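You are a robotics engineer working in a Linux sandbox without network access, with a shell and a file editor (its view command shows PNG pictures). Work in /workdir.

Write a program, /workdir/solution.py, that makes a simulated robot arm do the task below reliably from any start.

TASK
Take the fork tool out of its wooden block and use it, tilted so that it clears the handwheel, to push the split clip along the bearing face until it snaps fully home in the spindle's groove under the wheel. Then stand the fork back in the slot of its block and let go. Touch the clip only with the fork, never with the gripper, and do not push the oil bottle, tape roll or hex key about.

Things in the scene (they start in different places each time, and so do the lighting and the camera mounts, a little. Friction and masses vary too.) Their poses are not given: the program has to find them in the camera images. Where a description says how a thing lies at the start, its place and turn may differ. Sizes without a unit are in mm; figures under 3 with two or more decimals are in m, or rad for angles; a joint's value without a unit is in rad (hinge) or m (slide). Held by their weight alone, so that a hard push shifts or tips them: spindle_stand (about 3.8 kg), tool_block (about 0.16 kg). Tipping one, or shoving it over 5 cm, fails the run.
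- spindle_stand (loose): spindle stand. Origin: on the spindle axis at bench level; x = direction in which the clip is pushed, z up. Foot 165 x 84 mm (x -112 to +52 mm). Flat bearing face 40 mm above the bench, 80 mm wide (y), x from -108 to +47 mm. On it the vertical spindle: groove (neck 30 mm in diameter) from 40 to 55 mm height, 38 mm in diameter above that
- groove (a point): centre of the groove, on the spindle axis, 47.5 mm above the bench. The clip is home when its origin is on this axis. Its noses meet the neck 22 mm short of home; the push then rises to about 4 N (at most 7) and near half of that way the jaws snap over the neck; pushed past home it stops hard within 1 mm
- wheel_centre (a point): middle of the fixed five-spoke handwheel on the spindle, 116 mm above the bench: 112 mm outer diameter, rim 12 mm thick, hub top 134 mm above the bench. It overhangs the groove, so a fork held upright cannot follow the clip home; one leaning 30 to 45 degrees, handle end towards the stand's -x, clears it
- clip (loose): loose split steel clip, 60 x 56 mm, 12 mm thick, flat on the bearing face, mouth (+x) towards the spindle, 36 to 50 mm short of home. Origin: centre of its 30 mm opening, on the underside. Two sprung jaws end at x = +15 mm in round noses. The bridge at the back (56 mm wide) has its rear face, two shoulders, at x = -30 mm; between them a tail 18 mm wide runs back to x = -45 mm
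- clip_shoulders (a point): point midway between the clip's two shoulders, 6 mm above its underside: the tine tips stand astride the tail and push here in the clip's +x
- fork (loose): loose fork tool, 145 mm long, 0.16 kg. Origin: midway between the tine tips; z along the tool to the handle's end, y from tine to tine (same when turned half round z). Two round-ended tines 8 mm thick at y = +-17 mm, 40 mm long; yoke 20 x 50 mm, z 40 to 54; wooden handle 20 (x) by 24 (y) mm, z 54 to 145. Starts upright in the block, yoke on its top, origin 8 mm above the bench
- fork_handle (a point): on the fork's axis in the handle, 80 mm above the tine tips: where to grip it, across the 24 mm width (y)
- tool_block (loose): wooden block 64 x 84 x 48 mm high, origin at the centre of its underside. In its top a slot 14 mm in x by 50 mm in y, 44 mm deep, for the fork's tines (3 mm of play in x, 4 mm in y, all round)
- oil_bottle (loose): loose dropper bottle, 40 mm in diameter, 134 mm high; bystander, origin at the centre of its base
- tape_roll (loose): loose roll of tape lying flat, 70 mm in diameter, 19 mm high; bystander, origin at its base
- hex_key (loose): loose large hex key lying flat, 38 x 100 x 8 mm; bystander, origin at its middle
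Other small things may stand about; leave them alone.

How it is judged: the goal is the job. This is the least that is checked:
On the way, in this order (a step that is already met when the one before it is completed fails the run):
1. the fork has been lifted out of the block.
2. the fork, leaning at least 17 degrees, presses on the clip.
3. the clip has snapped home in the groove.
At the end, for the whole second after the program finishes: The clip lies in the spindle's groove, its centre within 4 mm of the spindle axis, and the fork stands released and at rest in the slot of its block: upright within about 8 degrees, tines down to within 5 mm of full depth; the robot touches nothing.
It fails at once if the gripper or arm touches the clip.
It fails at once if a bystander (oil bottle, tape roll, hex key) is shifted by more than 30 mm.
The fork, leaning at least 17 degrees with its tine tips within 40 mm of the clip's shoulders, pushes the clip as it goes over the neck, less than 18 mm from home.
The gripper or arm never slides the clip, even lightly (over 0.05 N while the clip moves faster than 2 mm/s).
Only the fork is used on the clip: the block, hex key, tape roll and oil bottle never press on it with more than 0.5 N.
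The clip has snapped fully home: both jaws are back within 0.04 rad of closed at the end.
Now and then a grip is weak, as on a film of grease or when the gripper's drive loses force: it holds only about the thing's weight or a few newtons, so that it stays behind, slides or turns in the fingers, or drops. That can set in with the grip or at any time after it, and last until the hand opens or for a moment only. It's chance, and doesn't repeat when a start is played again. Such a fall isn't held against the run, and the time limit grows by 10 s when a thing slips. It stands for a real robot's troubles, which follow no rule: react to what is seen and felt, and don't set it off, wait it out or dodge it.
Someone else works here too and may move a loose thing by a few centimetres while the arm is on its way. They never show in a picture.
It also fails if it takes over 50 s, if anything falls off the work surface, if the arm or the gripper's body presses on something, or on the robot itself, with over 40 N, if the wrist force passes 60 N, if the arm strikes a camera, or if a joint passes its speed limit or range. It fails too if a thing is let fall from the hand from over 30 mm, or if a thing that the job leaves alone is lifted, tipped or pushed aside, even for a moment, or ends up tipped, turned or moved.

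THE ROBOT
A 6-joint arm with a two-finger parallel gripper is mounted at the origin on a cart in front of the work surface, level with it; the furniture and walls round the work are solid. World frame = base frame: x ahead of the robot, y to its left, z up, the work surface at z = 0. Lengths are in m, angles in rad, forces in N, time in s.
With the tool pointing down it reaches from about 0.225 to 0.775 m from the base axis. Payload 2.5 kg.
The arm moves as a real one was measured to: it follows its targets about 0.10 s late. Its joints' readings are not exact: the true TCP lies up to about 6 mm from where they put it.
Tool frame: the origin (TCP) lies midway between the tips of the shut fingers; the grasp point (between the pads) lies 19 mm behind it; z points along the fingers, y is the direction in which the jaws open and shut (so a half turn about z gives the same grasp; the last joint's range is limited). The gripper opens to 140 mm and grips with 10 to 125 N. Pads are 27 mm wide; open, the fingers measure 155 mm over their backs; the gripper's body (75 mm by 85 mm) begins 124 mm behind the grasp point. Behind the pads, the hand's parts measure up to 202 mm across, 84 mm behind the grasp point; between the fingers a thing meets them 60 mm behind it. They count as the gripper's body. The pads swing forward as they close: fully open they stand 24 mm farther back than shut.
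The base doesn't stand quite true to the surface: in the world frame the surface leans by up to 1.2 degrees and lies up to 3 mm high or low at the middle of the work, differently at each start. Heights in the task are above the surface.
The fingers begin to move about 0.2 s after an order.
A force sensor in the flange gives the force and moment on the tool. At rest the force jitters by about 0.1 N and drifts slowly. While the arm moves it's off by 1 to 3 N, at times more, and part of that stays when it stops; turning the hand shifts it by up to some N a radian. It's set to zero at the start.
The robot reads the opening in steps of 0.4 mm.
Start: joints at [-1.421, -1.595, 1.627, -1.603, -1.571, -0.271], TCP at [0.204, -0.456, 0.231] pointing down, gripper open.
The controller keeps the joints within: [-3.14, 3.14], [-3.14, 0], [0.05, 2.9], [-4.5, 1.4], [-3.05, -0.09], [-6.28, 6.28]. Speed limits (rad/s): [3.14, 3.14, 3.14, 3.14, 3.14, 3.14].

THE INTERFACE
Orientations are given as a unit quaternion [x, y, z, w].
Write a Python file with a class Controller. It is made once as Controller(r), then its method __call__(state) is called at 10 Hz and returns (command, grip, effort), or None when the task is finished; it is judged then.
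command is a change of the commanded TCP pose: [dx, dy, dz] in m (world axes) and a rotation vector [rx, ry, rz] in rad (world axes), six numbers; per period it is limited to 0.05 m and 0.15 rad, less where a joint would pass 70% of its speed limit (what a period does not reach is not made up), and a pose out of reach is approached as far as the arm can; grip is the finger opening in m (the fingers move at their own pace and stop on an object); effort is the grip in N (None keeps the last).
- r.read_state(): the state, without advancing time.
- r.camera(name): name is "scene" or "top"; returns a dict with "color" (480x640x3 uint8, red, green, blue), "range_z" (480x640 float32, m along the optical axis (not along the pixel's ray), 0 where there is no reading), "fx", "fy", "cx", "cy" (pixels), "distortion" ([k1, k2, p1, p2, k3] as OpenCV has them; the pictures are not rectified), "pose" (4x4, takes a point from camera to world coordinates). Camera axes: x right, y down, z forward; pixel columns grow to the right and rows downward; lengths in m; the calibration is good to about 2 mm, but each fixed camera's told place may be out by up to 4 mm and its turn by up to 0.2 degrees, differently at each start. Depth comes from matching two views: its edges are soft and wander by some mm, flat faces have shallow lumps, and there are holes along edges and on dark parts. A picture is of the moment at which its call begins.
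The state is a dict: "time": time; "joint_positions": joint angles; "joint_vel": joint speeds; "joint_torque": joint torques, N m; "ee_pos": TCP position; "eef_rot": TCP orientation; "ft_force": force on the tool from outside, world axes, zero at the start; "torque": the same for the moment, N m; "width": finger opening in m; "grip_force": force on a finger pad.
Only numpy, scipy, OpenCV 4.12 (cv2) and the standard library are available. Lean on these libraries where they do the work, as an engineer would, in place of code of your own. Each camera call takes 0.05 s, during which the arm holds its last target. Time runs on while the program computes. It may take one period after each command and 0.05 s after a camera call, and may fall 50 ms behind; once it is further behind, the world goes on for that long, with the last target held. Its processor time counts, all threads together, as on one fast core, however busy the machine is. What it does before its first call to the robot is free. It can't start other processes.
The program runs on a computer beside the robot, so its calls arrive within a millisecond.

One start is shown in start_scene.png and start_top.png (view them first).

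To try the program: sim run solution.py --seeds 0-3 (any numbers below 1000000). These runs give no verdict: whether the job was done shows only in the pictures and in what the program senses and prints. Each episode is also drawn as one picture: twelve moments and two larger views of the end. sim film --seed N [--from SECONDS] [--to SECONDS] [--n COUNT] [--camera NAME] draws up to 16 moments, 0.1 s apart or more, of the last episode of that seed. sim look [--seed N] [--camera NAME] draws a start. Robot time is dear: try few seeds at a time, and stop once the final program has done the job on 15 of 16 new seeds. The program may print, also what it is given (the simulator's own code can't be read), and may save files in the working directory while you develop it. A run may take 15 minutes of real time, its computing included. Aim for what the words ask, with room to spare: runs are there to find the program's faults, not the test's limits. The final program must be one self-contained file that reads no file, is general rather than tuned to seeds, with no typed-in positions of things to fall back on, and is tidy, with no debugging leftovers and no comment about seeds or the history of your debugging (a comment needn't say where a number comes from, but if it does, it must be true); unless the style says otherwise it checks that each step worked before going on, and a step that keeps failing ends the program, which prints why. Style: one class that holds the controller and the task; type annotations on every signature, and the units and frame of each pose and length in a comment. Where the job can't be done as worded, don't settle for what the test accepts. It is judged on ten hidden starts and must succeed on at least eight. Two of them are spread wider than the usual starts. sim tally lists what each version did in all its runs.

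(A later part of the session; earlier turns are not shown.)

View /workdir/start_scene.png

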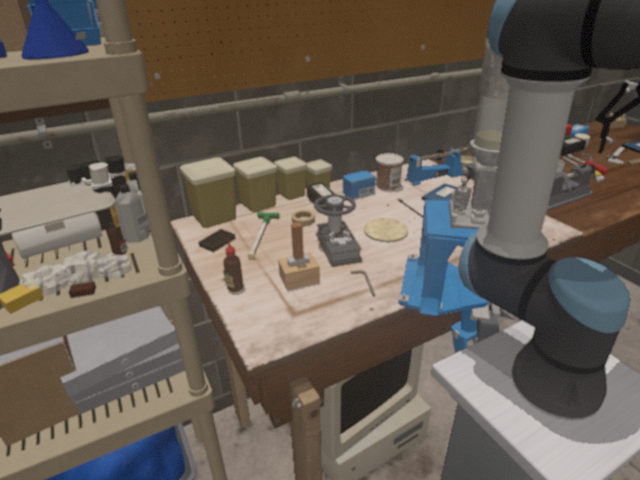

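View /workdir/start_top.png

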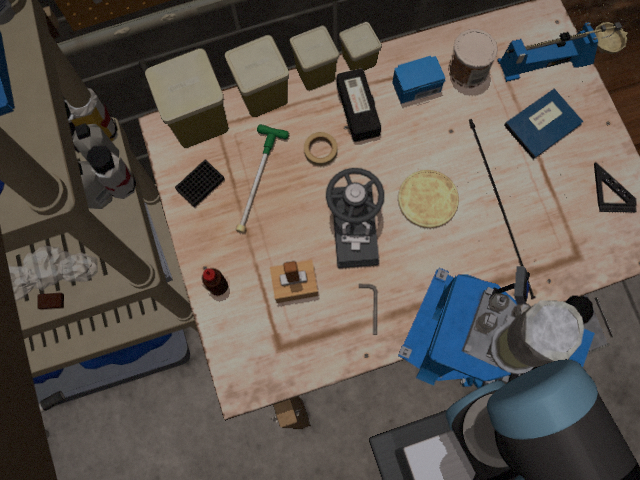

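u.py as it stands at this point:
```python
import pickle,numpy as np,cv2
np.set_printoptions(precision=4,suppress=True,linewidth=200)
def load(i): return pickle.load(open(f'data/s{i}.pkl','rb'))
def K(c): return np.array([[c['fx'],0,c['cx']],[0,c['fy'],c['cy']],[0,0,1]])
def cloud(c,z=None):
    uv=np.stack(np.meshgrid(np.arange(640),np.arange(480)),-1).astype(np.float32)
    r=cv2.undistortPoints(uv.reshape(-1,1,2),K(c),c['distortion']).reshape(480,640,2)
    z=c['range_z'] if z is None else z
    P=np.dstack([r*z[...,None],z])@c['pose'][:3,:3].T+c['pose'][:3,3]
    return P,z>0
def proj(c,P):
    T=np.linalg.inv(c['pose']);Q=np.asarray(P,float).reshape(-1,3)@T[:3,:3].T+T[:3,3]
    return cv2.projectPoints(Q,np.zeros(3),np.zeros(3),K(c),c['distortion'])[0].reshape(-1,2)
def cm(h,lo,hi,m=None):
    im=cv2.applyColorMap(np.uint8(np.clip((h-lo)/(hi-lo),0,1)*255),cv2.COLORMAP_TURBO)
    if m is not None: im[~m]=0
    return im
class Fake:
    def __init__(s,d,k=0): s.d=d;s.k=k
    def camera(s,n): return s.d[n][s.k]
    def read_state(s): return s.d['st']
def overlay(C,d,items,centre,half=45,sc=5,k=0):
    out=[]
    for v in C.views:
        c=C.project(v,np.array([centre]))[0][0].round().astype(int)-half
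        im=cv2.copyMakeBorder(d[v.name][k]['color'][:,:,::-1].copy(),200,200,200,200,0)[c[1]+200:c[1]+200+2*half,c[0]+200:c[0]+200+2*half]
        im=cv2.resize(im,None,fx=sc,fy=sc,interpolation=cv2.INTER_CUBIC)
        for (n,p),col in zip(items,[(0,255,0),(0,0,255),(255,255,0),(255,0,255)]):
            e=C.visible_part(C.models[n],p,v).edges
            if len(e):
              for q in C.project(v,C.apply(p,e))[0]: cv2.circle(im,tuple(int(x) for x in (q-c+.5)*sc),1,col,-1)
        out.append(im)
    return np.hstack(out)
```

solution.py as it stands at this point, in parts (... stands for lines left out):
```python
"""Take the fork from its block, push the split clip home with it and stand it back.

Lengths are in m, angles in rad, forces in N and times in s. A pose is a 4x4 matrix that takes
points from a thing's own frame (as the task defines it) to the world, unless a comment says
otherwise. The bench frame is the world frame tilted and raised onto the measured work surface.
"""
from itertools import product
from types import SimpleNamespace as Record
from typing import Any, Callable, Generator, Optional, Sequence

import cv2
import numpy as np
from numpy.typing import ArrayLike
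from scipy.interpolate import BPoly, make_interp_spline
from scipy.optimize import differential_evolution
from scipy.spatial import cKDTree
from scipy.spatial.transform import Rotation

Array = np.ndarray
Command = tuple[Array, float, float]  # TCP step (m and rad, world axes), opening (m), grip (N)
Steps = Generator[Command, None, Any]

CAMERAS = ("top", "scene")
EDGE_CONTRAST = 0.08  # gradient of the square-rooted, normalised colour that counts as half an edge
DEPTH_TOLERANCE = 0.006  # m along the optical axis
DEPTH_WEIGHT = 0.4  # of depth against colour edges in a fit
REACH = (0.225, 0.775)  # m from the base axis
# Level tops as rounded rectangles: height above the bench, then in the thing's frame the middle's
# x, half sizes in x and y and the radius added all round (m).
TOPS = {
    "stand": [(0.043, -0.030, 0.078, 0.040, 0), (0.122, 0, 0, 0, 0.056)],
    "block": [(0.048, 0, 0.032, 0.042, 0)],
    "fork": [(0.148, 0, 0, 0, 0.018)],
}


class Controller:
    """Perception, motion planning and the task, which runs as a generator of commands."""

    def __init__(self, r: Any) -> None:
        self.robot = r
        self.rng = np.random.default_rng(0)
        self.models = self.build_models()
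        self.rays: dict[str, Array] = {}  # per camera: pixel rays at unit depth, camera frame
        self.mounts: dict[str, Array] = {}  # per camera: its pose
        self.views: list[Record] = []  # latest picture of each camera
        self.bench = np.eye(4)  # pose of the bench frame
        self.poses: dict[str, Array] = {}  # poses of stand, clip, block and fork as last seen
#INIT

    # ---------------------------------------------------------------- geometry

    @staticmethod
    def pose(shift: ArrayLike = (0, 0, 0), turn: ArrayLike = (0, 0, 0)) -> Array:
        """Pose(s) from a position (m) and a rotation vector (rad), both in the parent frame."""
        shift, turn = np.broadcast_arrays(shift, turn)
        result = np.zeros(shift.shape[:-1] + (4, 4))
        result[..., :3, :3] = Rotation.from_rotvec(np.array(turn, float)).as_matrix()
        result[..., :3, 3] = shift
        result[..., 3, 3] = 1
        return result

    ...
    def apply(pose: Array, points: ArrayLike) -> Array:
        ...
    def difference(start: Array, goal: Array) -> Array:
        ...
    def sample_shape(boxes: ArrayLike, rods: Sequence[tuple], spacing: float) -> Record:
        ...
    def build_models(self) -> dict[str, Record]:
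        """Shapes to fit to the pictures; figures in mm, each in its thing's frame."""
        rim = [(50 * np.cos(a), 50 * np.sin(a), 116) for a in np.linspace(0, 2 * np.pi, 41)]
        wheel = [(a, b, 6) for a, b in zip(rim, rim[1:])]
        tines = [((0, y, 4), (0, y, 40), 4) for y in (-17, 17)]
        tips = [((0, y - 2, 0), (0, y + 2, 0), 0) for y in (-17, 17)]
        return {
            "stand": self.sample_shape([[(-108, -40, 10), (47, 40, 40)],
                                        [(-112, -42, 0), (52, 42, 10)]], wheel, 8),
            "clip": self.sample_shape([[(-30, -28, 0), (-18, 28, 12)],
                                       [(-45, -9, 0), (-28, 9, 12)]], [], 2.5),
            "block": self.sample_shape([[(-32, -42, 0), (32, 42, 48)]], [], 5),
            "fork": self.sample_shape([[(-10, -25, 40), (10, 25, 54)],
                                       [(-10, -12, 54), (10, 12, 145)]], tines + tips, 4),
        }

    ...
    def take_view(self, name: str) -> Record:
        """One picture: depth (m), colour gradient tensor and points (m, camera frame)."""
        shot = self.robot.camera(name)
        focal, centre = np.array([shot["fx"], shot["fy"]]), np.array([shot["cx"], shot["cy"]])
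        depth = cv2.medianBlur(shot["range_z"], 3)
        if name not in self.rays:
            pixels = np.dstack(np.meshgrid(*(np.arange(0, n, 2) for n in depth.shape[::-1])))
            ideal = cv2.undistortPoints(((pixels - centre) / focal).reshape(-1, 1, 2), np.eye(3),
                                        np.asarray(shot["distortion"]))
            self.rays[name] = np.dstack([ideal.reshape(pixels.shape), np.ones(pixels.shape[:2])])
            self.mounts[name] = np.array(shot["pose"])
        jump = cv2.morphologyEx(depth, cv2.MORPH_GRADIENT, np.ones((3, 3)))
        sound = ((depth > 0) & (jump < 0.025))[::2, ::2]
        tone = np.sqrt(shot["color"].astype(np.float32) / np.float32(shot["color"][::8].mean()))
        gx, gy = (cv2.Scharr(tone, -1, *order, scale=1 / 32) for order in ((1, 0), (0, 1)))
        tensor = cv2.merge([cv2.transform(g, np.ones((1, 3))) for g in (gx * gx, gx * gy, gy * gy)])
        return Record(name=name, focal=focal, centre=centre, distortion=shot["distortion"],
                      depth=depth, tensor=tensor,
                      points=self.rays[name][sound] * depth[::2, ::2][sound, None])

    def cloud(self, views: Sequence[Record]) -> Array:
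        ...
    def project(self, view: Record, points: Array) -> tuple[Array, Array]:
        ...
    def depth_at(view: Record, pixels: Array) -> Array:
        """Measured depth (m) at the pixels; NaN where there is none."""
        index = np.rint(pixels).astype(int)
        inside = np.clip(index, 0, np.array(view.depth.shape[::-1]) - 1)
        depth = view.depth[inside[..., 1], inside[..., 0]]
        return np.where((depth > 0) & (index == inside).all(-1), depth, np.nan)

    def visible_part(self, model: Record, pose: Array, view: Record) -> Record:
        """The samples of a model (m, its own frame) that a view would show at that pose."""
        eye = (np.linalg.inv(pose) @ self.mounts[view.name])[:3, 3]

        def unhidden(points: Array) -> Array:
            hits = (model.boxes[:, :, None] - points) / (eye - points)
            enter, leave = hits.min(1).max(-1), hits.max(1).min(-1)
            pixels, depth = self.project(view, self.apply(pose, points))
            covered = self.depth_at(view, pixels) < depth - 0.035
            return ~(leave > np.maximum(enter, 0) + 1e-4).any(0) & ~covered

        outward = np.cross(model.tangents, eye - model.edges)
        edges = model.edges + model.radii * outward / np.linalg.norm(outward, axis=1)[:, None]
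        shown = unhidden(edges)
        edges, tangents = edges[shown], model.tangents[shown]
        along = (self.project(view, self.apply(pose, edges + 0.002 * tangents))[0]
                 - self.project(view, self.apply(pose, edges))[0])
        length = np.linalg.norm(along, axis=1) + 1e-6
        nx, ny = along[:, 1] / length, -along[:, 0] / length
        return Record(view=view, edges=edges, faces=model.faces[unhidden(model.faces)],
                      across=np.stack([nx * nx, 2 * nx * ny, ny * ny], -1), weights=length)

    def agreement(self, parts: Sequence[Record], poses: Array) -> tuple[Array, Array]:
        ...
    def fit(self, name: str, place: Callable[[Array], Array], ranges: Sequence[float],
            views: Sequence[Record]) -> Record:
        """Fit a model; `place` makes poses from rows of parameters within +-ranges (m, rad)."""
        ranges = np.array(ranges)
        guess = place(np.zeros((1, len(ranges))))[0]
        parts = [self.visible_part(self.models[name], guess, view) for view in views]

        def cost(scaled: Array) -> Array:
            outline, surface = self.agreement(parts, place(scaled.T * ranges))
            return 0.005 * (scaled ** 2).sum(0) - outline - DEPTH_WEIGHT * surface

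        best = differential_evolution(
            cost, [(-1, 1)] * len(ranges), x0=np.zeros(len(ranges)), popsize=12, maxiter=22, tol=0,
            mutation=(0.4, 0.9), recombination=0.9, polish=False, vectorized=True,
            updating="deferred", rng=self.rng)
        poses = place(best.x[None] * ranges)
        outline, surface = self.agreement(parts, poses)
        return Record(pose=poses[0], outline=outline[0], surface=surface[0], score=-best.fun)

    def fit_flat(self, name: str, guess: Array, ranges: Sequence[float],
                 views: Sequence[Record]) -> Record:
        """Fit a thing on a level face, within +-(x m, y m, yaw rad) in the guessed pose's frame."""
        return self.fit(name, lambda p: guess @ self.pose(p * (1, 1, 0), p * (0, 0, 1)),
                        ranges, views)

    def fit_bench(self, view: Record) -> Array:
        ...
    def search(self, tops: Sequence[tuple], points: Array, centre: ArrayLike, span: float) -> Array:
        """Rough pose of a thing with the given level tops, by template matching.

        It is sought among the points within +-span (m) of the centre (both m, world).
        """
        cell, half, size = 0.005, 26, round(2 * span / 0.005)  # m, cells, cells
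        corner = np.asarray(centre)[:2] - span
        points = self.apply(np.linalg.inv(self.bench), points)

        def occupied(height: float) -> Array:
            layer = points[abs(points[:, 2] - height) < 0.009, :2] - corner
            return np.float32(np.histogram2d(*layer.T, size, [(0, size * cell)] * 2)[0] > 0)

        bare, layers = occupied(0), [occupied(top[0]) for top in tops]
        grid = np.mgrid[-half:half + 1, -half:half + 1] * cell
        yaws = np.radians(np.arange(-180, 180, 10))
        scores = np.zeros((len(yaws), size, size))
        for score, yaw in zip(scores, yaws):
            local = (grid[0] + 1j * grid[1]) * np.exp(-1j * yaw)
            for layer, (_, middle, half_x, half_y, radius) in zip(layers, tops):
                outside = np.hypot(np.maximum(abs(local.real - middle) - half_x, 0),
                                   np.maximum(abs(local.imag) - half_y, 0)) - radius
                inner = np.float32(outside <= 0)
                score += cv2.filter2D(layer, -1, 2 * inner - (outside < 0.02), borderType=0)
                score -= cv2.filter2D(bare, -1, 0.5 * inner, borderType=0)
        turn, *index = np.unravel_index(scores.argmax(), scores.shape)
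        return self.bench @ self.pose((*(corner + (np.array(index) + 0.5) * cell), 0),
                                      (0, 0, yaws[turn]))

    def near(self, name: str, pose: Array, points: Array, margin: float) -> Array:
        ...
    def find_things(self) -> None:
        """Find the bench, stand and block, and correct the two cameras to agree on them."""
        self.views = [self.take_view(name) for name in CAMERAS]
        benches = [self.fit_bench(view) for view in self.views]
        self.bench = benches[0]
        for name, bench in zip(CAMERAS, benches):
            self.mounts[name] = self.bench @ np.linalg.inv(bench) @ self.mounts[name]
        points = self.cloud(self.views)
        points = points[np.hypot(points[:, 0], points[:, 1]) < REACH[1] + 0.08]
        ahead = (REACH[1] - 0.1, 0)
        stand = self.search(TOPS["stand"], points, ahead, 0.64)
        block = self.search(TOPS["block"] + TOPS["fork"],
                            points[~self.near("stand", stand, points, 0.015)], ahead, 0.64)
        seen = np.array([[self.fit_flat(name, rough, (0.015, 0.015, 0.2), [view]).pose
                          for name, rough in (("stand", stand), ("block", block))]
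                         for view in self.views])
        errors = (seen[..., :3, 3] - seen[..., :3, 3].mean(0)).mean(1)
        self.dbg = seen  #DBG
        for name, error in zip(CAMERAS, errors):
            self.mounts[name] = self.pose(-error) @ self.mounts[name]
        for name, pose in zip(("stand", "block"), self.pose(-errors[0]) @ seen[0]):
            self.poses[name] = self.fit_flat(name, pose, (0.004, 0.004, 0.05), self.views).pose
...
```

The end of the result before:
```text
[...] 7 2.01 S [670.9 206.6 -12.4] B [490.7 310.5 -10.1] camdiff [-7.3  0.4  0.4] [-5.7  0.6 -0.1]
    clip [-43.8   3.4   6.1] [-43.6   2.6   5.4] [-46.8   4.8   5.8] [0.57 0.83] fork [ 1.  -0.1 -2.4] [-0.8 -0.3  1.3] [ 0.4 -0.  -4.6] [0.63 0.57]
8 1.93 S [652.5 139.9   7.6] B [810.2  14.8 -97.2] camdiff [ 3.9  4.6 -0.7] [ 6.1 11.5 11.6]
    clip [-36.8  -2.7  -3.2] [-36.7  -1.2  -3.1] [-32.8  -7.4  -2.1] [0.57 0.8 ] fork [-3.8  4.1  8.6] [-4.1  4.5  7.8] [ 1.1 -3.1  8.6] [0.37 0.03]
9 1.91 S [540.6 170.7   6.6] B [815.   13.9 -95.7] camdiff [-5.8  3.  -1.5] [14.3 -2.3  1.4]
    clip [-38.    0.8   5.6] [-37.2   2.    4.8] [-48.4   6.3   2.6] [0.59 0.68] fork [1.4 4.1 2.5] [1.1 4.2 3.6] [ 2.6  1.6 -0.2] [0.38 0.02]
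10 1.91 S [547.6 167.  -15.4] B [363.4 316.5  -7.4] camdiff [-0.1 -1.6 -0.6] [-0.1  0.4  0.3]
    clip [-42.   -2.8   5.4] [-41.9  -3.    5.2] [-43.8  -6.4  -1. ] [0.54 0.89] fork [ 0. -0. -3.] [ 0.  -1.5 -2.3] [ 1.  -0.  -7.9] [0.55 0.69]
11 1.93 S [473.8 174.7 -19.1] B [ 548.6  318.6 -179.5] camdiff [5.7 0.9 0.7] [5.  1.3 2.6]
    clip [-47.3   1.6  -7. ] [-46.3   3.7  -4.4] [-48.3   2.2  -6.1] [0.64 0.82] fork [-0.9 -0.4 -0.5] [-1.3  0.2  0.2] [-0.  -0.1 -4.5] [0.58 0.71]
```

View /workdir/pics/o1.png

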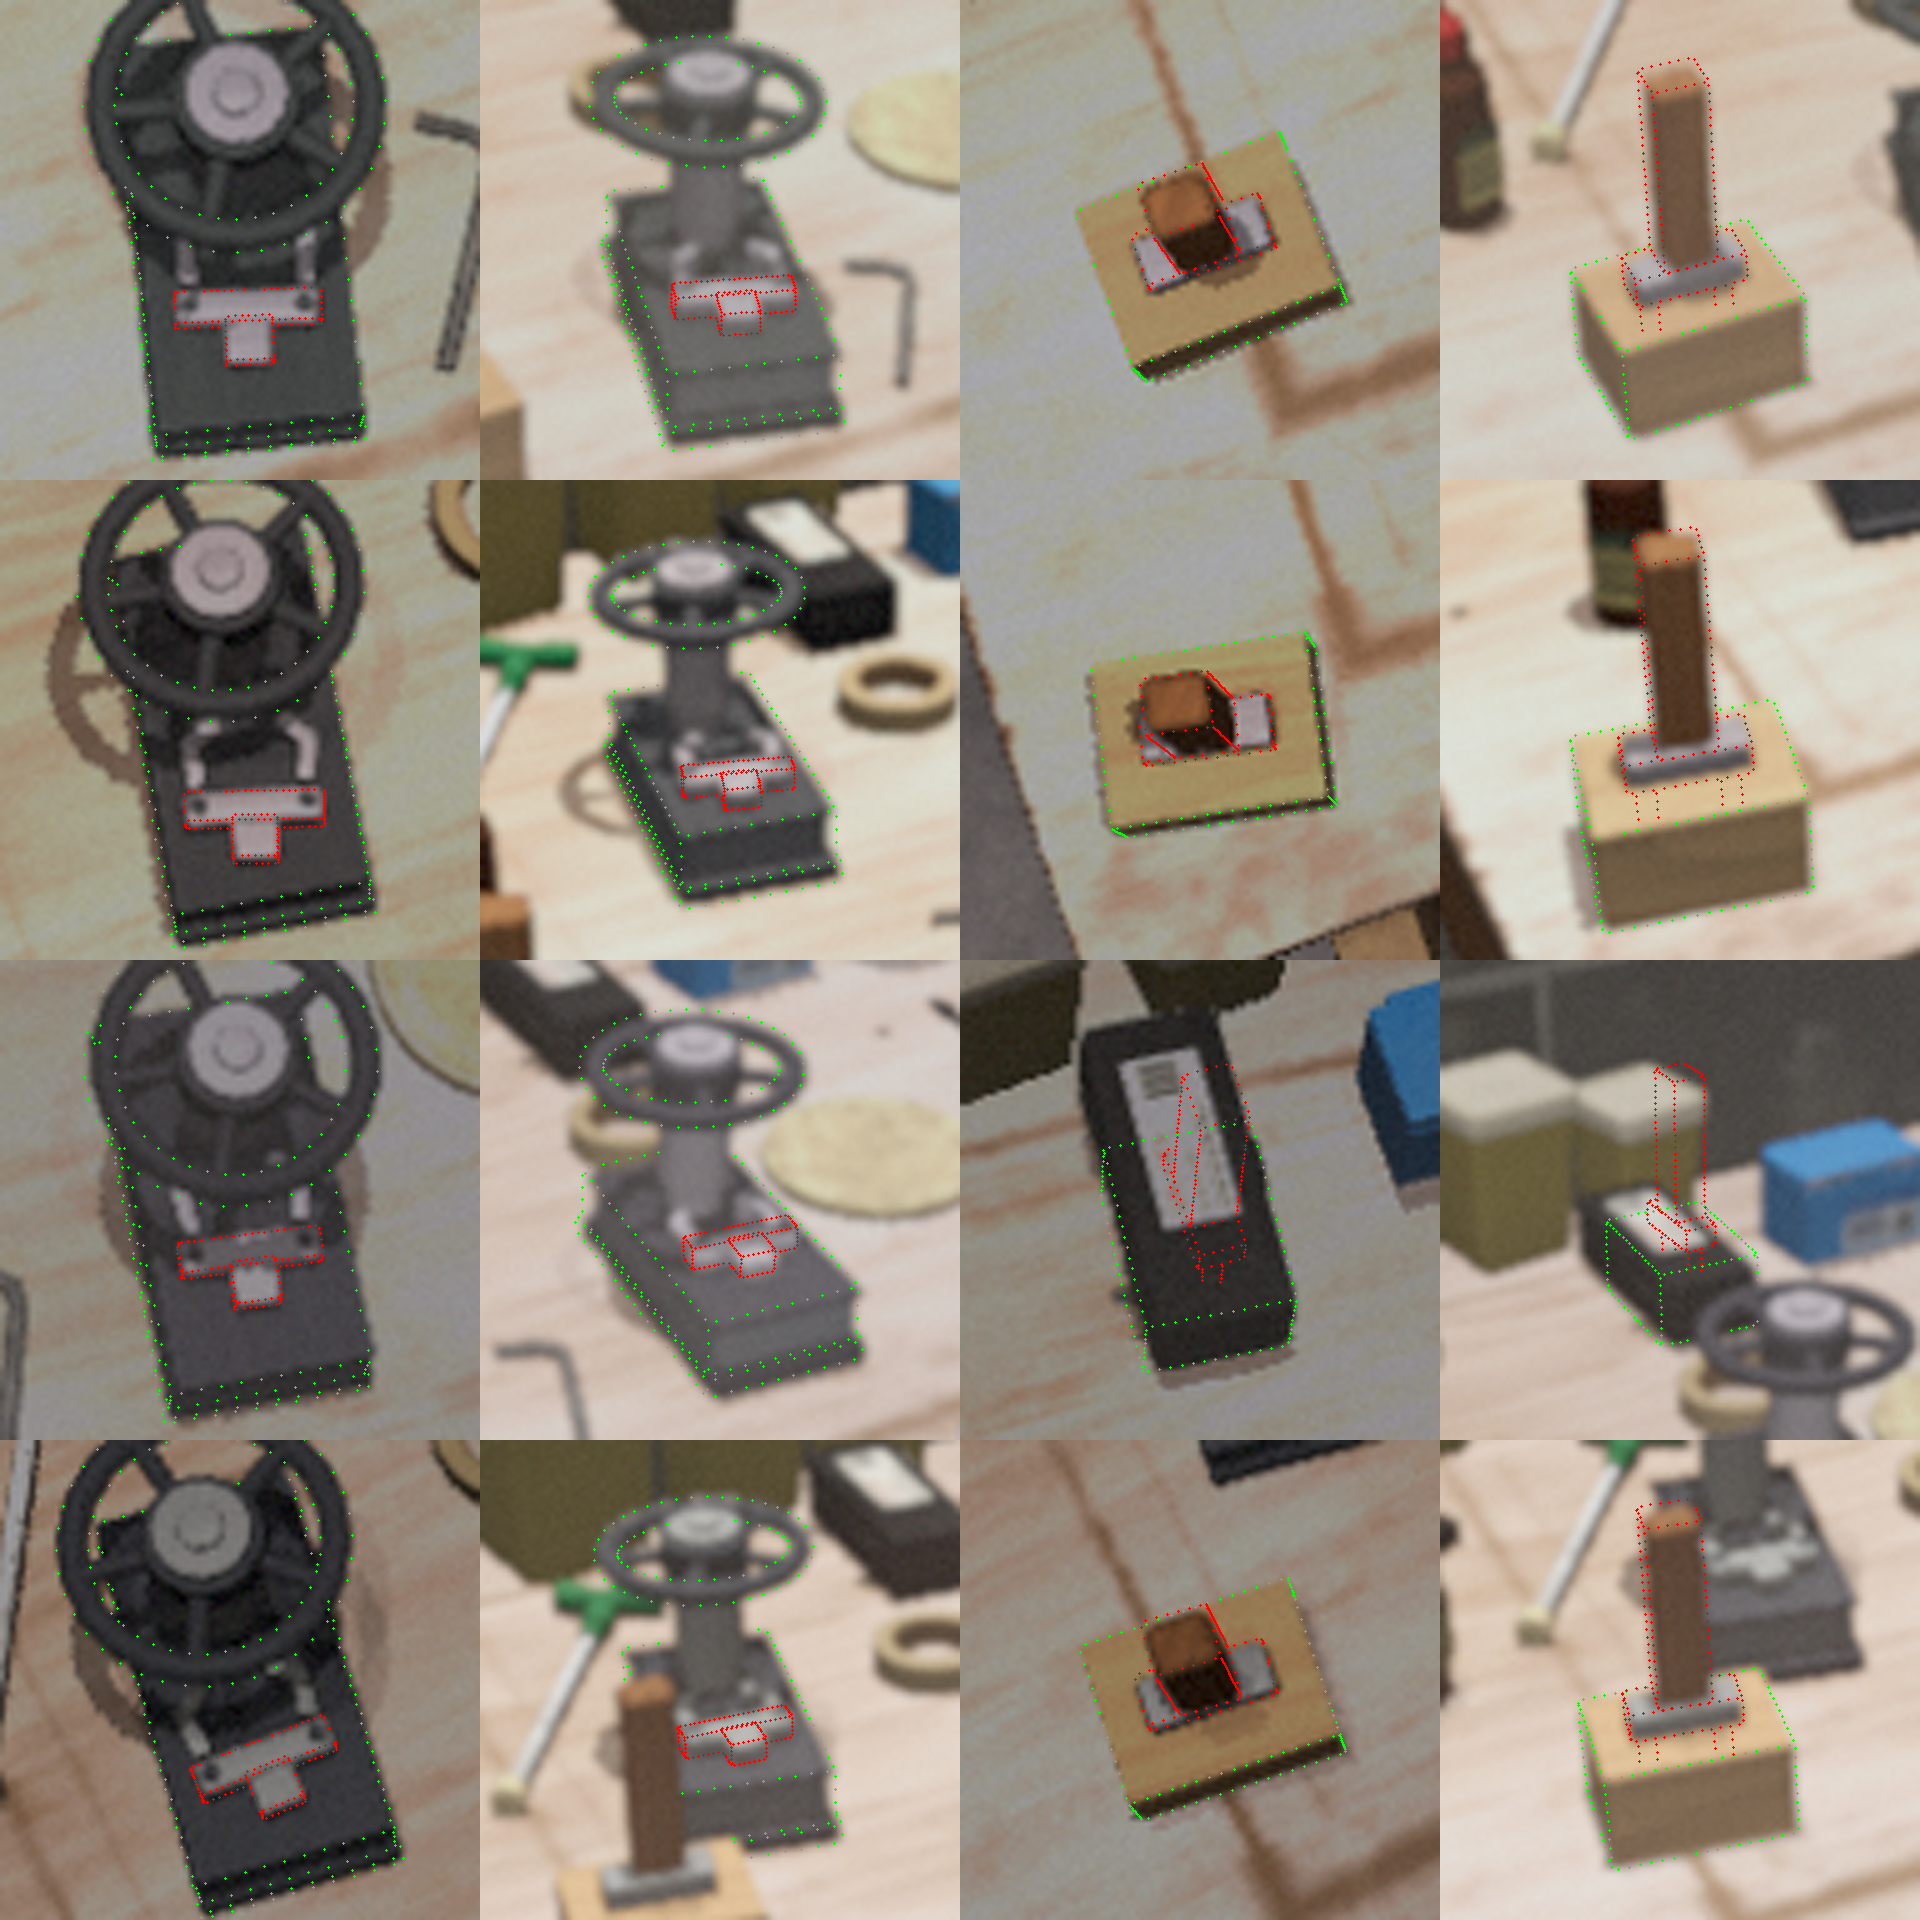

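```bash
cd /workdir; rm part1.txt const.txt; cat > ed.py <<'E'
def rep(*pairs):
    s=open('solution.py').read()
    for a,b in zip(pairs[::2],pairs[1::2]):
        assert s.count(a)==1,(s.count(a),a)
        s=s.replace(a,b)
    open('solution.py','w').write(s)
def method(name,text):
    import re
    s=open('solution.py').read()
    i=s.index(f'    def {name}(');m=re.compile(r'\n\n    (def |@|# ---)').search(s,i)
    j=m.start() if m else len(s)-1
    open('solution.py','w').write(s[:i]+text.strip('\n')+s[j:])
E
python3 - <<'E'
from ed import *
rep('''    "fork": [(0.148, 0, 0, 0, 0.018)],
}
''','''    "fork": [(0.148, 0, 0, 0, 0.018)],
}

PERIOD = 0.1  # s
# Denavit-Hartenberg d (m), a (m) and alpha (rad) of the arm, a UR5e; the last d reaches the TCP.
LINKS = ((0.163, 0, np.pi / 2), (0, -0.425, 0), (0, -0.392, 0),
         (0.134, 0, np.pi / 2), (0.1, 0, -np.pi / 2), (0.344, 0, 0))
JOINT_ZERO = np.array([np.pi, 0, 0, 0, 0, -np.pi / 2])  # rad, from joint readings to DH angles
JOINT_RANGE = np.array([(-3.14, 3.14), (-3.14, 0), (0.05, 2.9), (-4.5, 1.4), (-3.05, -0.09),
                        (-6.28, 6.28)]).T  # rad
RAISED = np.array([-1.8, 1.15, -0.92, -1.57])  # rad, joints 2 to 5 with forearm and hand held high
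ARM_MARGIN, HAND_MARGIN, FINGER_MARGIN = 0.03, 0.015, 0.003  # m of room wanted round each part

GRIP_FORCE = 110.0  # N
OPENING = 0.075  # m between the pads on the way to the handle
GRASP_POINT = -0.019  # m, z in the tool frame
GRIP_HEIGHT = 0.094  # m, z in the fork frame; keeps the handle's end clear of the hand
SEAT_HEIGHT = 0.008  # m, z of the seated fork's origin in the block frame
BLOCK_TOP = 0.048  # m, z in the block frame
FACE_HEIGHT = 0.040  # m, z of the bearing face in the stand frame
SHOULDERS = -0.030  # m, x in the clip frame
TINE_RADIUS = 0.004  # m
LEAN = np.radians(40)  # of the fork while it pushes
''',
'#INIT\n','''        self.obstacles = cKDTree(np.zeros((0, 3)))  # points (m, world) to keep away from
        self.state = r.read_state()
        self.target = self.measured_tcp()  # commanded pose of the TCP
        self.opening = OPENING  # m, commanded
        self.held: Optional[Array] = None  # pose of the fork in the tool frame, while it is held
        self.slipped = False  # the fork has moved in the present grip
        self.clip_home = False
        self.steps = self.task()

    def __call__(self, state: dict[str, Any]) -> Optional[Command]:
        self.state = state
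        try:
            return next(self.steps, None)
        except RuntimeError as error:
            self.report(f"giving up: {error}")
            return None

    def report(self, message: str) -> None:
        print(f"{self.state['time']:5.1f} s  {message}")
''',
'''        tone = np.sqrt(shot["color"].astype(np.float32) / np.float32(shot["color"][::8].mean()))
''','''        tone = shot["color"].astype(np.float32) / np.float32(shot["color"][::8].mean())
''',
'EDGE_CONTRAST = 0.08  # gradient of the square-rooted, normalised colour that counts as half an edge',
'EDGE_CONTRAST = 0.2  # colour gradient (mean brightnesses per pixel) that counts as half an edge',
'''[(-10, -12, 54), (10, 12, 145)]], tines + tips, 4),
''','''[(-9.5, -11.5, 54), (9.5, 11.5, 144)]], tines + tips, 4),
            "hand": self.sample_shape([[(-14, -22, -70), (14, -11, 1)],
                                       [(-14, 11, -70), (14, 22, 1)],
                                       [(-19, -62, -145), (19, 62, -68)],
                                       [(-38, -43, -245), (38, 43, -145)]], [], 50),
''',
'''self.visible_part(self.models[name], guess, view)''','self.visible_part(name, guess, view)',
'        self.dbg = seen  #DBG\n','',
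'cell, half, size = 0.005, 26, round(2 * span / 0.005)','cell, half, size = 0.007, 19, round(2 * span / 0.007)',
'np.arange(-180, 180, 10)','np.arange(-180, 180, 15)',
'''                score += cv2.filter2D(layer, -1, 2 * inner - (outside < 0.02), borderType=0)
                score -= cv2.filter2D(bare, -1, 0.5 * inner, borderType=0)
''','''                score += (cv2.filter2D(layer, -1, 2 * inner - (outside < 0.02))
                          - cv2.filter2D(bare, -1, 0.5 * inner)) / inner.sum()
''',
'np.maximum(abs(local.imag) - half_y, 0)) - radius','np.maximum(abs(local.imag) - half_y, 0)) - radius - cell / 2',
'(0.015, 0.015, 0.2), [view]','(0.015, 0.015, 0.25), [view]',
'#REST\n','''
    def look(self) -> Steps:
        """Let the arm come to rest and take fresh pictures."""
        yield from self.settle()
        self.views = [self.take_view(name) for name in CAMERAS]
        self.poses["hand"] = self.target
        if self.held is not None:
            self.poses["fork"] = self.target @ self.held

    def track(self, name: str) -> bool:
        """Refit the stand or block in the latest pictures; True if someone has moved it."""
        before = self.poses[name]
        found = self.fit_flat(name, before, (0.008, 0.008, 0.1), self.views)
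        if (found.outline < 0.45 or found.surface < 0.65
                or np.linalg.norm(self.difference(before, found.pose)[:3]) > 0.004):
            rough = self.fit_flat(name, before, (0.07, 0.07, 0.6), self.views, effort=3).pose
            other = self.fit_flat(name, rough, (0.01, 0.01, 0.15), self.views)
            found = max(found, other, key=lambda fit: fit.score)
        if found.surface < 0.4:
            raise RuntimeError(f"the {name} is not to be seen")
        self.poses[name] = found.pose
        change = self.difference(before, found.pose)
        moved = np.linalg.norm(change[:3]) > 0.01 or abs(change[5]) > 0.12
        if moved:
            self.report(f"the {name} has moved by {1000 * np.linalg.norm(change[:3]):.0f} mm")
        return moved

    def see_clip(self) -> Array:
        """Refit the clip on the bearing face; returns its pose in the stand frame."""
        stand = self.poses["stand"]
        rough = self.fit_flat("clip", stand @ self.pose((-0.028, 0, FACE_HEIGHT)),
                              (0.034, 0.014, 0.3), self.views, effort=2)
        self.poses["clip"] = self.fit_flat("clip", rough.pose, (0.004, 0.004, 0.1), self.views).pose
        return np.linalg.inv(stand) @ self.poses["clip"]

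    def see_fork_in_block(self) -> bool:
        """Look for the fork standing in the block; True if it is there."""
        seat = self.poses["block"] @ self.pose((0, 0, SEAT_HEIGHT))
        found = self.fit_flat("fork", seat, (0.004, 0.005, 0.03), self.views)
        if found.surface < 0.35:
            return False
        self.poses["fork"] = found.pose
        return True

    def see_fork_in_hand(self) -> Optional[Array]:
        """The fork's pose in the tool frame as the pictures show it here, or None if unseen.

        It takes in both slip and the local disagreement between the arm and the cameras.
        """
        pads = self.target @ self.pose((0, 0, GRASP_POINT))

        def refit(guess: Array, ranges: Sequence[float], effort: int) -> Record:
            """Ranges: shift along the tool's x and y, slide along the fork (m), turn (rad)."""
            inner = np.linalg.inv(pads) @ guess
            return self.fit("fork", lambda p: pads @ self.pose(
                p[:, :3] * (1, 1, 0), p[:, 3:] * (0, 1, 0)) @ inner @ self.pose(
                p[:, :3] * (0, 0, 1)), ranges, self.views, effort)

        expected = self.target @ self.held
        found = refit(expected, (0.01, 0.01, 0.008, 0.02), 1)
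        rough = refit(expected, (0.012, 0.008, 0.06, 1.0), 3)
        other = refit(rough.pose, (0.006, 0.005, 0.008, 0.1), 1)
        if other.score > found.score + 0.05:
            found = other
            change = self.difference(expected, found.pose)
            self.report(f"the fork's tips are {1000 * np.linalg.norm(change[:3]):.0f} mm off")
            self.slipped = True
            self.held = np.linalg.inv(self.target) @ found.pose
        if found.surface < 0.25:
            return None
        self.poses["fork"] = found.pose
        return np.linalg.inv(self.target) @ found.pose

    def map_obstacles(self) -> None:
        """Merge the latest pictures into the obstacle points, leaving out the robot and fork."""
        kept = self.obstacles.data
        for view in self.views:
            pixels, depth = self.project(view, kept)
            kept = kept[~(self.depth_at(view, pixels) > depth - 0.02)]
        points = self.cloud(self.views)
        points = points[(self.height(points) > 0.014) & (np.linalg.norm(points, axis=1) < 1.15)]
        cells = np.floor(points / 0.008) @ (1e6, 1e3, 1)
        points = points[np.unique(cells, return_index=True)[1]]
        centres, radii, _ = self.body(self.state["joint_positions"][None], self.state["width"])
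        points = points[(cdist(points, centres[0]) > radii + 0.025).all(1)]
        points = np.vstack([kept, points])
        points = points[~self.near("fork", self.poses["fork"], points, 0.014)]
        crowded = cKDTree(points).query(points, [7])[0][:, 0] < 0.014
        self.obstacles = cKDTree(points[crowded])

    def height(self, points: Array) -> Array:
        """Height (m) of points (m, world) above the bench."""
        return (points - self.bench[:3, 3]) @ self.bench[:3, 2]

    # ---------------------------------------------------------------- the arm and its room

    def measured_tcp(self) -> Array:
        """Pose of the TCP according to the joints."""
        turn = Rotation.from_quat(self.state["eef_rot"]).as_rotvec()
        return self.pose(self.state["ee_pos"], turn)

    def link(self, index: int, angles: Array) -> Array:
        """Poses of a link in the frame of the one before it, for DH angles (rad)."""
        d, a, alpha = LINKS[index]
        return self.pose(turn=angles[:, None] * (0, 0, 1)) @ self.pose((a, 0, d), (alpha, 0, 0))

    def forward(self, joints: Array) -> list[Array]:
        """Poses of the six links, the last being the TCP, for rows of joint angles (rad)."""
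        angles = (joints + JOINT_ZERO).T
        return list(accumulate((self.link(i, a) for i, a in enumerate(angles)), np.matmul))

    def inverse(self, tcps: Array) -> Array:
        """Rows of joint angles (rad) for TCP poses; out of reach, the elbow leaves its range."""
        upper, fore, offset = -LINKS[1][1], -LINKS[2][1], LINKS[3][0]
        wrist = tcps[:, :3, 3] - LINKS[5][0] * tcps[:, :3, 2]
        radius = np.maximum(np.hypot(wrist[:, 0], wrist[:, 1]), offset)
        q1 = np.arctan2(wrist[:, 1], wrist[:, 0]) - np.arcsin(offset / radius) + np.pi
        rest = np.linalg.inv(self.link(0, q1)) @ tcps
        q5 = -np.arccos(np.clip(rest[:, 2, 2], -1, 1))
        q6 = np.arctan2(rest[:, 2, 1], -rest[:, 2, 0])
        planar = rest @ np.linalg.inv(self.link(4, q5) @ self.link(5, q6))
        x, y = -planar[:, 0, 3], -planar[:, 1, 3]
        q3 = np.arccos(np.clip((x * x + y * y - upper ** 2 - fore ** 2) / (2 * upper * fore), -1, 1))
        q2 = np.arctan2(y, x) - np.arctan2(fore * np.sin(q3), upper + fore * np.cos(q3))
        q4 = np.arctan2(planar[:, 1, 0], planar[:, 0, 0]) - q2 - q3
        middle = np.r_[JOINT_RANGE.mean(0)[:5], np.clip(self.state["joint_positions"][5], -3, 3)]
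        joints = np.c_[q1, q2, q3, q4, q5, q6] - JOINT_ZERO
        return (joints - middle + np.pi) % (2 * np.pi) - np.pi + middle

    def body(self, joints: Array, width: float) -> tuple[Array, Array, Array]:
        """Spheres round the robot and what it holds: centres (m, world), radii and margins (m)."""
        pad, knuckle = width / 2 + 0.003, 0.042 + 0.28 * width  # m, y in the tool frame
        # Link, then first and last centre in the link's frame (m), count, radius and margin (m).
        rows = [(0, (0, -0.06, 0), (0, 0, 0.14), 3, 0.07, ARM_MARGIN),
                (1, (0.36, 0, 0.138), (0.06, 0, 0.138), 6, 0.055, ARM_MARGIN),
                (1, (0, 0, 0.14), (0, 0, 0.01), 4, 0.066, ARM_MARGIN),
                (2, (0.33, 0, 0.007), (0.05, 0, 0.007), 8, 0.045, ARM_MARGIN),
                (2, (0, 0, -0.005), (0, 0, 0.07), 3, 0.048, ARM_MARGIN),
                (3, (0, 0, -0.015), (0, 0, 0.05), 3, 0.048, ARM_MARGIN),
                (5, (0, 0, -0.36), (0, 0, -0.17), 6, 0.05, ARM_MARGIN),
                (5, (0, -knuckle, -0.11), (0, knuckle, -0.11), 5, 0.028, HAND_MARGIN)]
        rows += [(5, (0, y, -0.013), (0, y, -0.07), 4, 0.013, FINGER_MARGIN) for y in (-pad, pad)]
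        if self.held is not None:
            rows += [(5, *self.apply(self.held, [(0, y, 0.008), (0, y, 0.048)]), 3, 0.012,
                      HAND_MARGIN) for y in (-0.015, 0.015)]
        links = self.forward(joints)
        centres = [self.apply(links[row[0]], np.linspace(*row[1:4])) for row in rows]
        radii, margins = np.repeat([row[4:] for row in rows], [row[3] for row in rows], axis=0).T
        return np.concatenate(centres, axis=1), radii, margins

    def crowding(self, joints: Array, width: float) -> Array:
        """For rows of joint angles (rad), by how much (m) each sphere falls short of its margin."""
        centres, radii, margins = self.body(joints, width)
        room = self.obstacles.query(centres, eps=0.03, distance_upper_bound=0.1)[0]
        room = np.minimum(room, self.height(centres)) - radii
        inner, outer = slice(0, 21), slice(27, None)  # base to forearm, and last wrist to fingers
        gaps = np.linalg.norm(centres[:, outer, None] - centres[:, None, inner], axis=-1)
        room[:, outer] = np.minimum(room[:, outer], (gaps - radii[inner]).min(-1) - radii[outer])
        beyond = ((joints < JOINT_RANGE[0] + 0.1) | (joints > JOINT_RANGE[1] - 0.1)).any(1)
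        return np.maximum(margins - room, 0) + beyond[:, None]

    def periods(self, tcps: Array, speed: float) -> Array:
        """Periods taken to each TCP pose of a path at the speed (m/s), within the arm's limits."""
        change = self.difference(tcps[:-1], tcps[1:])
        swing = abs(np.diff(np.unwrap(self.inverse(tcps), axis=0), axis=0)).max(1)
        needed = np.max([np.linalg.norm(change[:, :3], axis=1) / (speed * PERIOD),
                         np.linalg.norm(change[:, 3:], axis=1) / 0.13, swing / 0.16], axis=0)
        return np.r_[0, np.cumsum(needed + 1e-6)]

    def plan_route(self, goal: Array) -> Array:
        """TCP poses along the lowest clear joint-space arc from the present target to the goal."""
        ends = self.inverse(np.array([self.target, goal]))
        width = max(self.state["width"], self.opening)
        allowed = self.crowding(ends, width).max(0)
        best, least = None, np.inf
        for trial in range(80):
            lift = self.rng.uniform(0.2, 1, (2, 1)) * min(0.06 * trial, 1.2)
            vias = ends + self.rng.normal(0, 0.002 * trial, (2, 6))
            vias[:, 1:5] += lift * (RAISED - ends[:, 1:5])
            knots = np.vstack([ends[0], np.repeat(vias, 1 + (trial > 8), axis=0), ends[1]])
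            arc = BPoly(knots[:, None], [0, 1])(np.linspace(0, 1, 40))
            excess = (self.crowding(arc, width) - allowed).max()
            if excess < least:
                best, least = arc, excess
            if least < 0.003:
                break
        if least > ARM_MARGIN:
            raise RuntimeError("there is no clear way for the arm")
        return self.forward(best)[-1]

    def pushing_pose(self, x: float, y: float, gap: float) -> Array:
        """Pose of the leaning fork, tip centres at x, y (m, stand frame), `gap` m off the face."""
        tips = self.pose((x, y, FACE_HEIGHT + TINE_RADIUS + gap), (0, -LEAN, 0))
        return self.poses["stand"] @ tips @ self.pose((0, 0, -TINE_RADIUS))

    def choose_side(self, forks: Sequence[Array], held: Array, start: Array) -> tuple[float, Array]:
        """Cost (m) and turn (fork frame) of the better way round to hold the fork at these poses.

        `held` is the fork's pose in the tool frame; `start` is the TCP pose the hand comes from.
        """
        turns = self.pose(turn=[(0, 0, 0), (0, 0, np.pi)])
        tcps = np.array(forks) @ turns[:, None] @ np.linalg.inv(held)
        costs = self.crowding(self.inverse(tcps.reshape(-1, 4, 4)), 0.024)[:, :38].reshape(2, -1).max(1)
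        costs += 0.002 * np.linalg.norm(self.difference(start, tcps[:, 0])[:, 3:], axis=1)
        return costs.min(), turns[costs.argmin()]

    def choose_grip(self) -> Array:
        """TCP pose in the fork frame that leaves the arm room to take, use and return the fork.

        A straight grip across the handle's width is preferred. Across its thickness the hand can
        lean sideways, which keeps the arm off tall things beside the line of the push.
        """
        fork = self.poses["fork"]
        uses = [[self.poses["block"] @ self.pose((0, 0, z)) for z in (SEAT_HEIGHT, 0.07)]]
        if not self.clip_home:
            uses.append([self.pushing_pose(x, 0, gap) for x, gap in PUSH_SPAN])
        options = [(0.008 * (quarter % 2) + 0.0001 * abs(pitch), quarter, np.radians(pitch))
                   for quarter in range(4) for pitch in (0, -20, 20, -35, 35, -50, 50, -65, 65)]
        best, least = None, np.inf
        for dislike, quarter, pitch in sorted(options):
            if dislike >= least:
                break
            tcp = (fork @ self.pose((0, 0, GRIP_HEIGHT), (0, 0, quarter * np.pi / 2))
                   @ self.pose(turn=(0, np.pi + pitch, 0)) @ self.pose((0, 0, -GRASP_POINT)))
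            tips = self.apply(tcp, list(product((-0.014, 0.014), (-0.02, 0.02), [0])))
            rise = max(0.005 - self.height(tips).min(), 0)
            tcp[2, 3] += rise
            joints = self.inverse(np.array([tcp, tcp @ self.pose((0, 0, -APPROACH))]))
            cost = (dislike + (rise > 0.024) + self.crowding(joints, OPENING).max()
                    + 0.0005 * np.linalg.norm(self.difference(self.target, tcp)[3:]))
            for forks in uses:
                if cost < least:
                    cost += self.choose_side(forks, np.linalg.inv(tcp) @ fork, tcp)[0]
            if cost < least:
                best, least = np.linalg.inv(fork) @ tcp, cost
                self.dbg = quarter, round(np.degrees(pitch)), round(cost - dislike, 4)  #DBG
        if least > 0.1:
            raise RuntimeError("no grip on the fork leaves the arm room")
        return best

    # ---------------------------------------------------------------- motion

    def step(self, tcp: Array) -> Steps:
        """Command a TCP pose for one period."""
        change, self.target = self.difference(self.target, tcp), tcp
        yield change, self.opening, GRIP_FORCE

    def settle(self) -> Steps:
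        """Hold the target until the arm has caught up with it."""
        for _ in range(6):
            lag = np.linalg.norm(self.target[:3, 3] - self.state["ee_pos"])
            if lag < 0.001 and abs(self.state["joint_vel"]).max() < 0.015:
                break
            yield from self.step(self.target)

    def dropped(self) -> bool:
        """Whether the fingers have shut on nothing while they should hold the fork."""
        return self.held is not None and self.state["width"] < 0.012

    def follow(self, tcps: Array, speed: float, limit: float) -> Steps:
        """Follow TCP poses at the speed (m/s); False if the force changes by the limit (N)."""
        marks = self.periods(tcps, speed)
        path = make_interp_spline(marks, tcps[:, :3, 3], k=1)
        turns = Slerp(marks, Rotation.from_matrix(tcps[:, :3, :3]))
        ramp = int(np.clip(np.sqrt(30 * speed * min(marks[-1], 2)), 1, 5))
        pace = np.convolve(np.ones(max(int(np.ceil(marks[-1])), ramp - 1)), np.ones(ramp))
        force, trail = self.state["ft_force"], [self.target] * 3
        for mark in np.minimum(np.cumsum(pace) / pace.sum(), 1) * marks[-1]:
            trail.append(self.pose(path(mark), turns(mark).as_rotvec()))
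            yield from self.step(trail[-1])
            if np.linalg.norm(self.state["ft_force"] - force) > limit:
                self.report("the hand met something on its way")
                for tcp in trail[-2:-5:-1]:
                    yield from self.step(tcp)
                return False
        return not self.dropped()

    def move(self, goal: Array, speed: float = 0.2, limit: float = 15.0) -> Steps:
        """Go straight to a TCP pose at the speed (m/s); False if stopped by the limit (N)."""
        change = np.linspace(0, 1, 8)[:, None] * self.difference(self.target, goal)
        tcps = self.pose(turn=change[:, 3:]) @ self.target
        tcps[:, :3, 3] = self.target[:3, 3] + change[:, :3]
        return (yield from self.follow(tcps, speed, limit))

    def travel(self, goal: Array) -> Steps:
        """Go round the obstacles to a TCP pose; False if stopped on the way."""
        return (yield from self.follow(self.plan_route(goal), 0.48 if self.held is None else 0.3, 25))

    def feel(self, direction: Array, distance: float, speed: float, force: float,
             rest: Array) -> Steps:
        """Creep up to a distance (m) at a speed (m/s) along a unit direction (world).

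        True once the resistance (N) has risen by `force` over the reading `rest` (N, world).
        """
        for _ in range(int(np.ceil(distance / (speed * PERIOD)))):
            yield from self.step(self.pose(direction * speed * PERIOD) @ self.target)
            if (rest - self.state["ft_force"]) @ direction > force:
                return True
            if self.dropped():
                break
        return False

    def set_fingers(self, opening: float) -> Steps:
        """Order an opening (m) and wait until the fingers stand still."""
        self.opening = opening
        for count in range(20):
            width = self.state["width"]
            yield from self.step(self.target)
            if count >= 3 and abs(self.state["width"] - width) < 0.0005:
                break

    # ---------------------------------------------------------------- the task

    def take_fork(self) -> Steps:
        """Grip the fork and lift it clear; returns what went wrong, or None."""
        grip = self.choose_grip()
        back = self.pose((0, 0, -APPROACH))
        for _ in range(3):
            if not (yield from self.travel(self.poses["fork"] @ grip @ back)):
                return "the way to the fork was blocked"
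            yield from self.look()
            moved = self.track("block")
            self.see_fork_in_block()
            self.map_obstacles()
            if not moved:
                break
        tcp = self.poses["fork"] @ grip
        if not (yield from self.move(tcp)):
            yield from self.move(tcp @ back)
            return "the fingers did not get round the handle"
        yield from self.set_fingers(0.0)
        self.held, self.slipped = np.linalg.inv(grip), False
        yield from self.move(self.pose(0.065 * self.bench[:3, 2]) @ self.target, 0.15)
        yield from self.look()
        self.see_fork_in_hand()
        self.track("stand")
        self.see_clip()
        return None

    def push_clip(self) -> Steps:
        """Set the tines astride the clip's tail and push it home; returns what went wrong, or None."""
        forks = [self.pushing_pose(x, 0, gap) for x, gap in PUSH_SPAN]
        _, turn = self.choose_side(forks, self.held, self.target)

        def behind_clip() -> Array:
            """Where the tip centres come down: x and y (m) in the stand frame."""
            clip = np.linalg.inv(self.poses["stand"]) @ self.poses["clip"]
            return self.apply(clip, (SHOULDERS - TINE_RADIUS - 0.009, 0, 0))[0, :2]

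        hover = self.pushing_pose(*behind_clip(), 0.024)
        if not (yield from self.travel(hover @ turn @ np.linalg.inv(self.held))):
            return "the fork did not get to the clip"
        yield from self.look()
        if self.track("stand"):
            self.see_clip()
            self.map_obstacles()
            return "the stand was no longer there"
        held = self.see_fork_in_hand()
        if held is None or self.slipped:
            return "the fork has slipped"
        clip = self.see_clip()
        hand = turn @ np.linalg.inv(held)
        ahead, _, up = self.poses["stand"][:3, :3].T
        x, y = behind_clip()
        yield from self.move(self.pushing_pose(x, y, 0.018) @ hand, 0.08)
        yield from self.move(self.pushing_pose(x, y, 0.005) @ hand, 0.04, 6)
        yield from self.settle()
        touched = yield from self.feel(-up, 0.012, 0.01, 2.0, self.state["ft_force"])
        gap = (self.state["ee_pos"] - (self.pushing_pose(x, y, 0) @ hand)[:3, 3]) @ up
        self.report(f"touch {touched} {gap}")  #DBG
        gap += 0.0025
        yield from self.step(self.pushing_pose(x, y, gap) @ hand)
        yield from self.settle()
        rest = self.state["ft_force"]
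        home = SHOULDERS - TINE_RADIUS
        yield from self.move(self.pushing_pose(home - 0.022, 0, gap) @ hand, 0.04, 10)
        yield from self.move(self.pushing_pose(home - 0.005, 0, gap) @ hand, 0.025, 10)
        stopped = yield from self.feel(ahead, 0.012, 0.008, 8.0, rest)
        short = ((self.pushing_pose(home, 0, gap) @ hand)[:3, 3] - self.state["ee_pos"]) @ ahead
        self.report(f"stop {stopped} {short}")  #DBG
        yield from self.step(self.pose(-0.003 * ahead) @ self.target)
        yield from self.move(self.pushing_pose(-0.095, 0, 0.024) @ hand, 0.15, 40)
        yield from self.look()
        self.track("stand")
        self.see_fork_in_hand()
        clip = self.see_clip()
        self.report(f"clip {clip[:2, 3]}")  #DBG
        self.clip_home = np.linalg.norm(clip[:2, 3]) < 0.004
        return None if self.clip_home else "the clip is not home"

    def return_fork(self) -> Steps:
        """Stand the fork in the slot, let go and draw back; returns what went wrong, or None."""
        def over_slot(z: float) -> Array:
            return self.poses["block"] @ self.pose((0, 0, z))

        _, turn = self.choose_side([over_slot(SEAT_HEIGHT), over_slot(0.07)], self.held, self.target)
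        if not (yield from self.travel(over_slot(0.068) @ turn @ np.linalg.inv(self.held))):
            return "the fork did not get to the block"
        yield from self.look()
        self.track("block")
        held = self.see_fork_in_hand()
        hand = turn @ np.linalg.inv(held)
        up = self.bench[:3, 2]
        yield from self.move(over_slot(BLOCK_TOP + 0.005) @ hand, 0.08)
        yield from self.settle()
        rest = self.state["ft_force"]
        if (yield from self.feel(-up, 0.014, 0.02, 3.0, rest)):
            yield from self.move(over_slot(0.068) @ hand, 0.1, 60)
            return "the tines missed the slot"
        yield from self.move(over_slot(SEAT_HEIGHT + 0.006) @ hand, 0.06, 8)
        yield from self.feel(-up, 0.014, 0.012, 3.0, rest)
        self.report(f"seat {(self.state['ee_pos'] - (over_slot(SEAT_HEIGHT) @ hand)[:3, 3]) @ up}")  #DBG
        yield from self.step(self.pose(0.002 * up) @ self.target)
        yield from self.set_fingers(OPENING)
        self.held = None
        yield from self.move(self.target @ self.pose((0, 0, -APPROACH)))
        yield from self.look()
        self.track("block")
        return None if self.see_fork_in_block() else "the fork does not stand in the block"

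    def task(self) -> Steps:
        """Run whichever step is due until the clip is home and the fork is back."""
        self.find_things()
        if not self.see_fork_in_block():
            raise RuntimeError("the fork is not to be seen in its block")
        self.map_obstacles()
        failures: Counter[str] = Counter()
        while True:
            if self.held is None:
                action = self.take_fork
            elif self.clip_home or self.slipped:
                action = self.return_fork
            else:
                action = self.push_clip
            fault = yield from action()
            self.report(f"{action.__name__}: {fault or 'done'}")
            if fault:
                failures[action.__name__] += 1
                if failures[action.__name__] > 3:
                    raise RuntimeError(f"{action.__name__} keeps failing: {fault}")
            elif action == self.return_fork and self.clip_home:
                return
''',
'from itertools import product','from collections import Counter\nfrom itertools import accumulate, product',
'from scipy.spatial.transform import Rotation','from scipy.spatial.distance import cdist\nfrom scipy.spatial.transform import Rotation, Slerp',
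'LEAN = np','''APPROACH = 0.09  # m along the tool's z, from beside the handle's end to the grip
PUSH_SPAN = ((-0.095, 0.024), (-0.095, 0), (-0.034, 0))  # m: tips' x (stand frame), gap to the face
LEAN = np''',
'''            views: Sequence[Record]) -> Record:
        """Fit a model;''','''            views: Sequence[Record], effort: int = 1) -> Record:
        """Fit a model;''',
'''                 views: Sequence[Record]) -> Record:
        """Fit a thing on''','''                 views: Sequence[Record], effort: int = 1) -> Record:
        """Fit a thing on''',
'                        ranges, views)','                        ranges, views, effort)',
'''x0=np.zeros(len(ranges)), popsize=12, maxiter=22, tol=0,
            mutation''','''x0=np.zeros(len(ranges)), popsize=10 * effort,
            maxiter=18, tol=0, mutation''',
'''polish=False, vectorized=True,
            updating''','''polish=False,
            vectorized=True, updating''',
'''def visible_part(self, model: Record, pose''','def visible_part(self, name: str, pose',
'''        eye = (np.linalg.inv(pose) @ self.mounts[view.name])[:3, 3]

        def unhidden(points: Array) -> Array:
            hits = (model.boxes[:, :, None] - points) / (eye - points)
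            enter, leave = hits.min(1).max(-1), hits.max(1).min(-1)
            pixels, depth = self.project(view, self.apply(pose, points))
            covered = self.depth_at(view, pixels) < depth - 0.035
            return ~(leave > np.maximum(enter, 0) + 1e-4).any(0) & ~covered

''','''        model, mount = self.models[name], self.mounts[view.name]

        def unhidden(points: Array) -> Array:
            points = self.apply(pose, points)
            pixels, depth = self.project(view, points)
            covered = self.depth_at(view, pixels) < depth - 0.035
            for other, place in {**self.poses, name: pose}.items():
                start, end = (self.apply(np.linalg.inv(place), p) for p in (points, mount[:3, 3]))
                hits = (self.models[other].boxes[:, :, None] - start) / (end - start)
                enter, leave = hits.min(1).max(-1), hits.max(1).min(-1)
                covered |= (leave > np.maximum(enter, 0) + 1e-4).any(0)
            return ~covered

        eye = (np.linalg.inv(pose) @ mount)[:3, 3]
''')
E
sed -i 's/C.visible_part(C.models\[n\],p,v)/C.visible_part(n,p,v)/' u.py
cat > t2.py <<'E'
from u import *
import time
from solution import *
cv2.setNumThreads(1)
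for s in range(12):
    d=load(s);C=Controller(Fake(d));T=[time.process_time()];tk=lambda:T.append(time.process_time())
    C.find_things();tk();ok=C.see_fork_in_block();tk();C.map_obstacles();tk();g=C.choose_grip();tk()
    p=C.plan_route(C.poses['fork']@g@C.pose((0,0,-.09)));tk()
    cr=C.crowding(C.inverse(p),.14)
    print(s,ok,C.poses['block'][:2,3],np.diff(T).round(2),C.obstacles.n,C.dbg,'route',C.periods(p,.48)[-1].round(),p[:,2,3].max().round(2),cr[0].max().round(3),cr[5:].max().round(3))
print(C.inverse(C.target[None])-d['st']['joint_positions'])
E
export OMP_NUM_THREADS=1 OPENBLAS_NUM_THREADS=1; python3 t2.py
```

```text
Traceback (most recent call last):
  File "/workdir/t2.py", line 7, in <module>
    C.find_things();tk();ok=C.see_fork_in_block();tk();C.map_obstacles();tk();g=C.choose_grip();tk()
                                                                                ~~~~~~~~~~~~~^^
  File "/workdir/solution.py", line 583, in choose_grip
    raise RuntimeError("no grip on the fork leaves the arm room")
RuntimeError: no grip on the fork leaves the arm room
```

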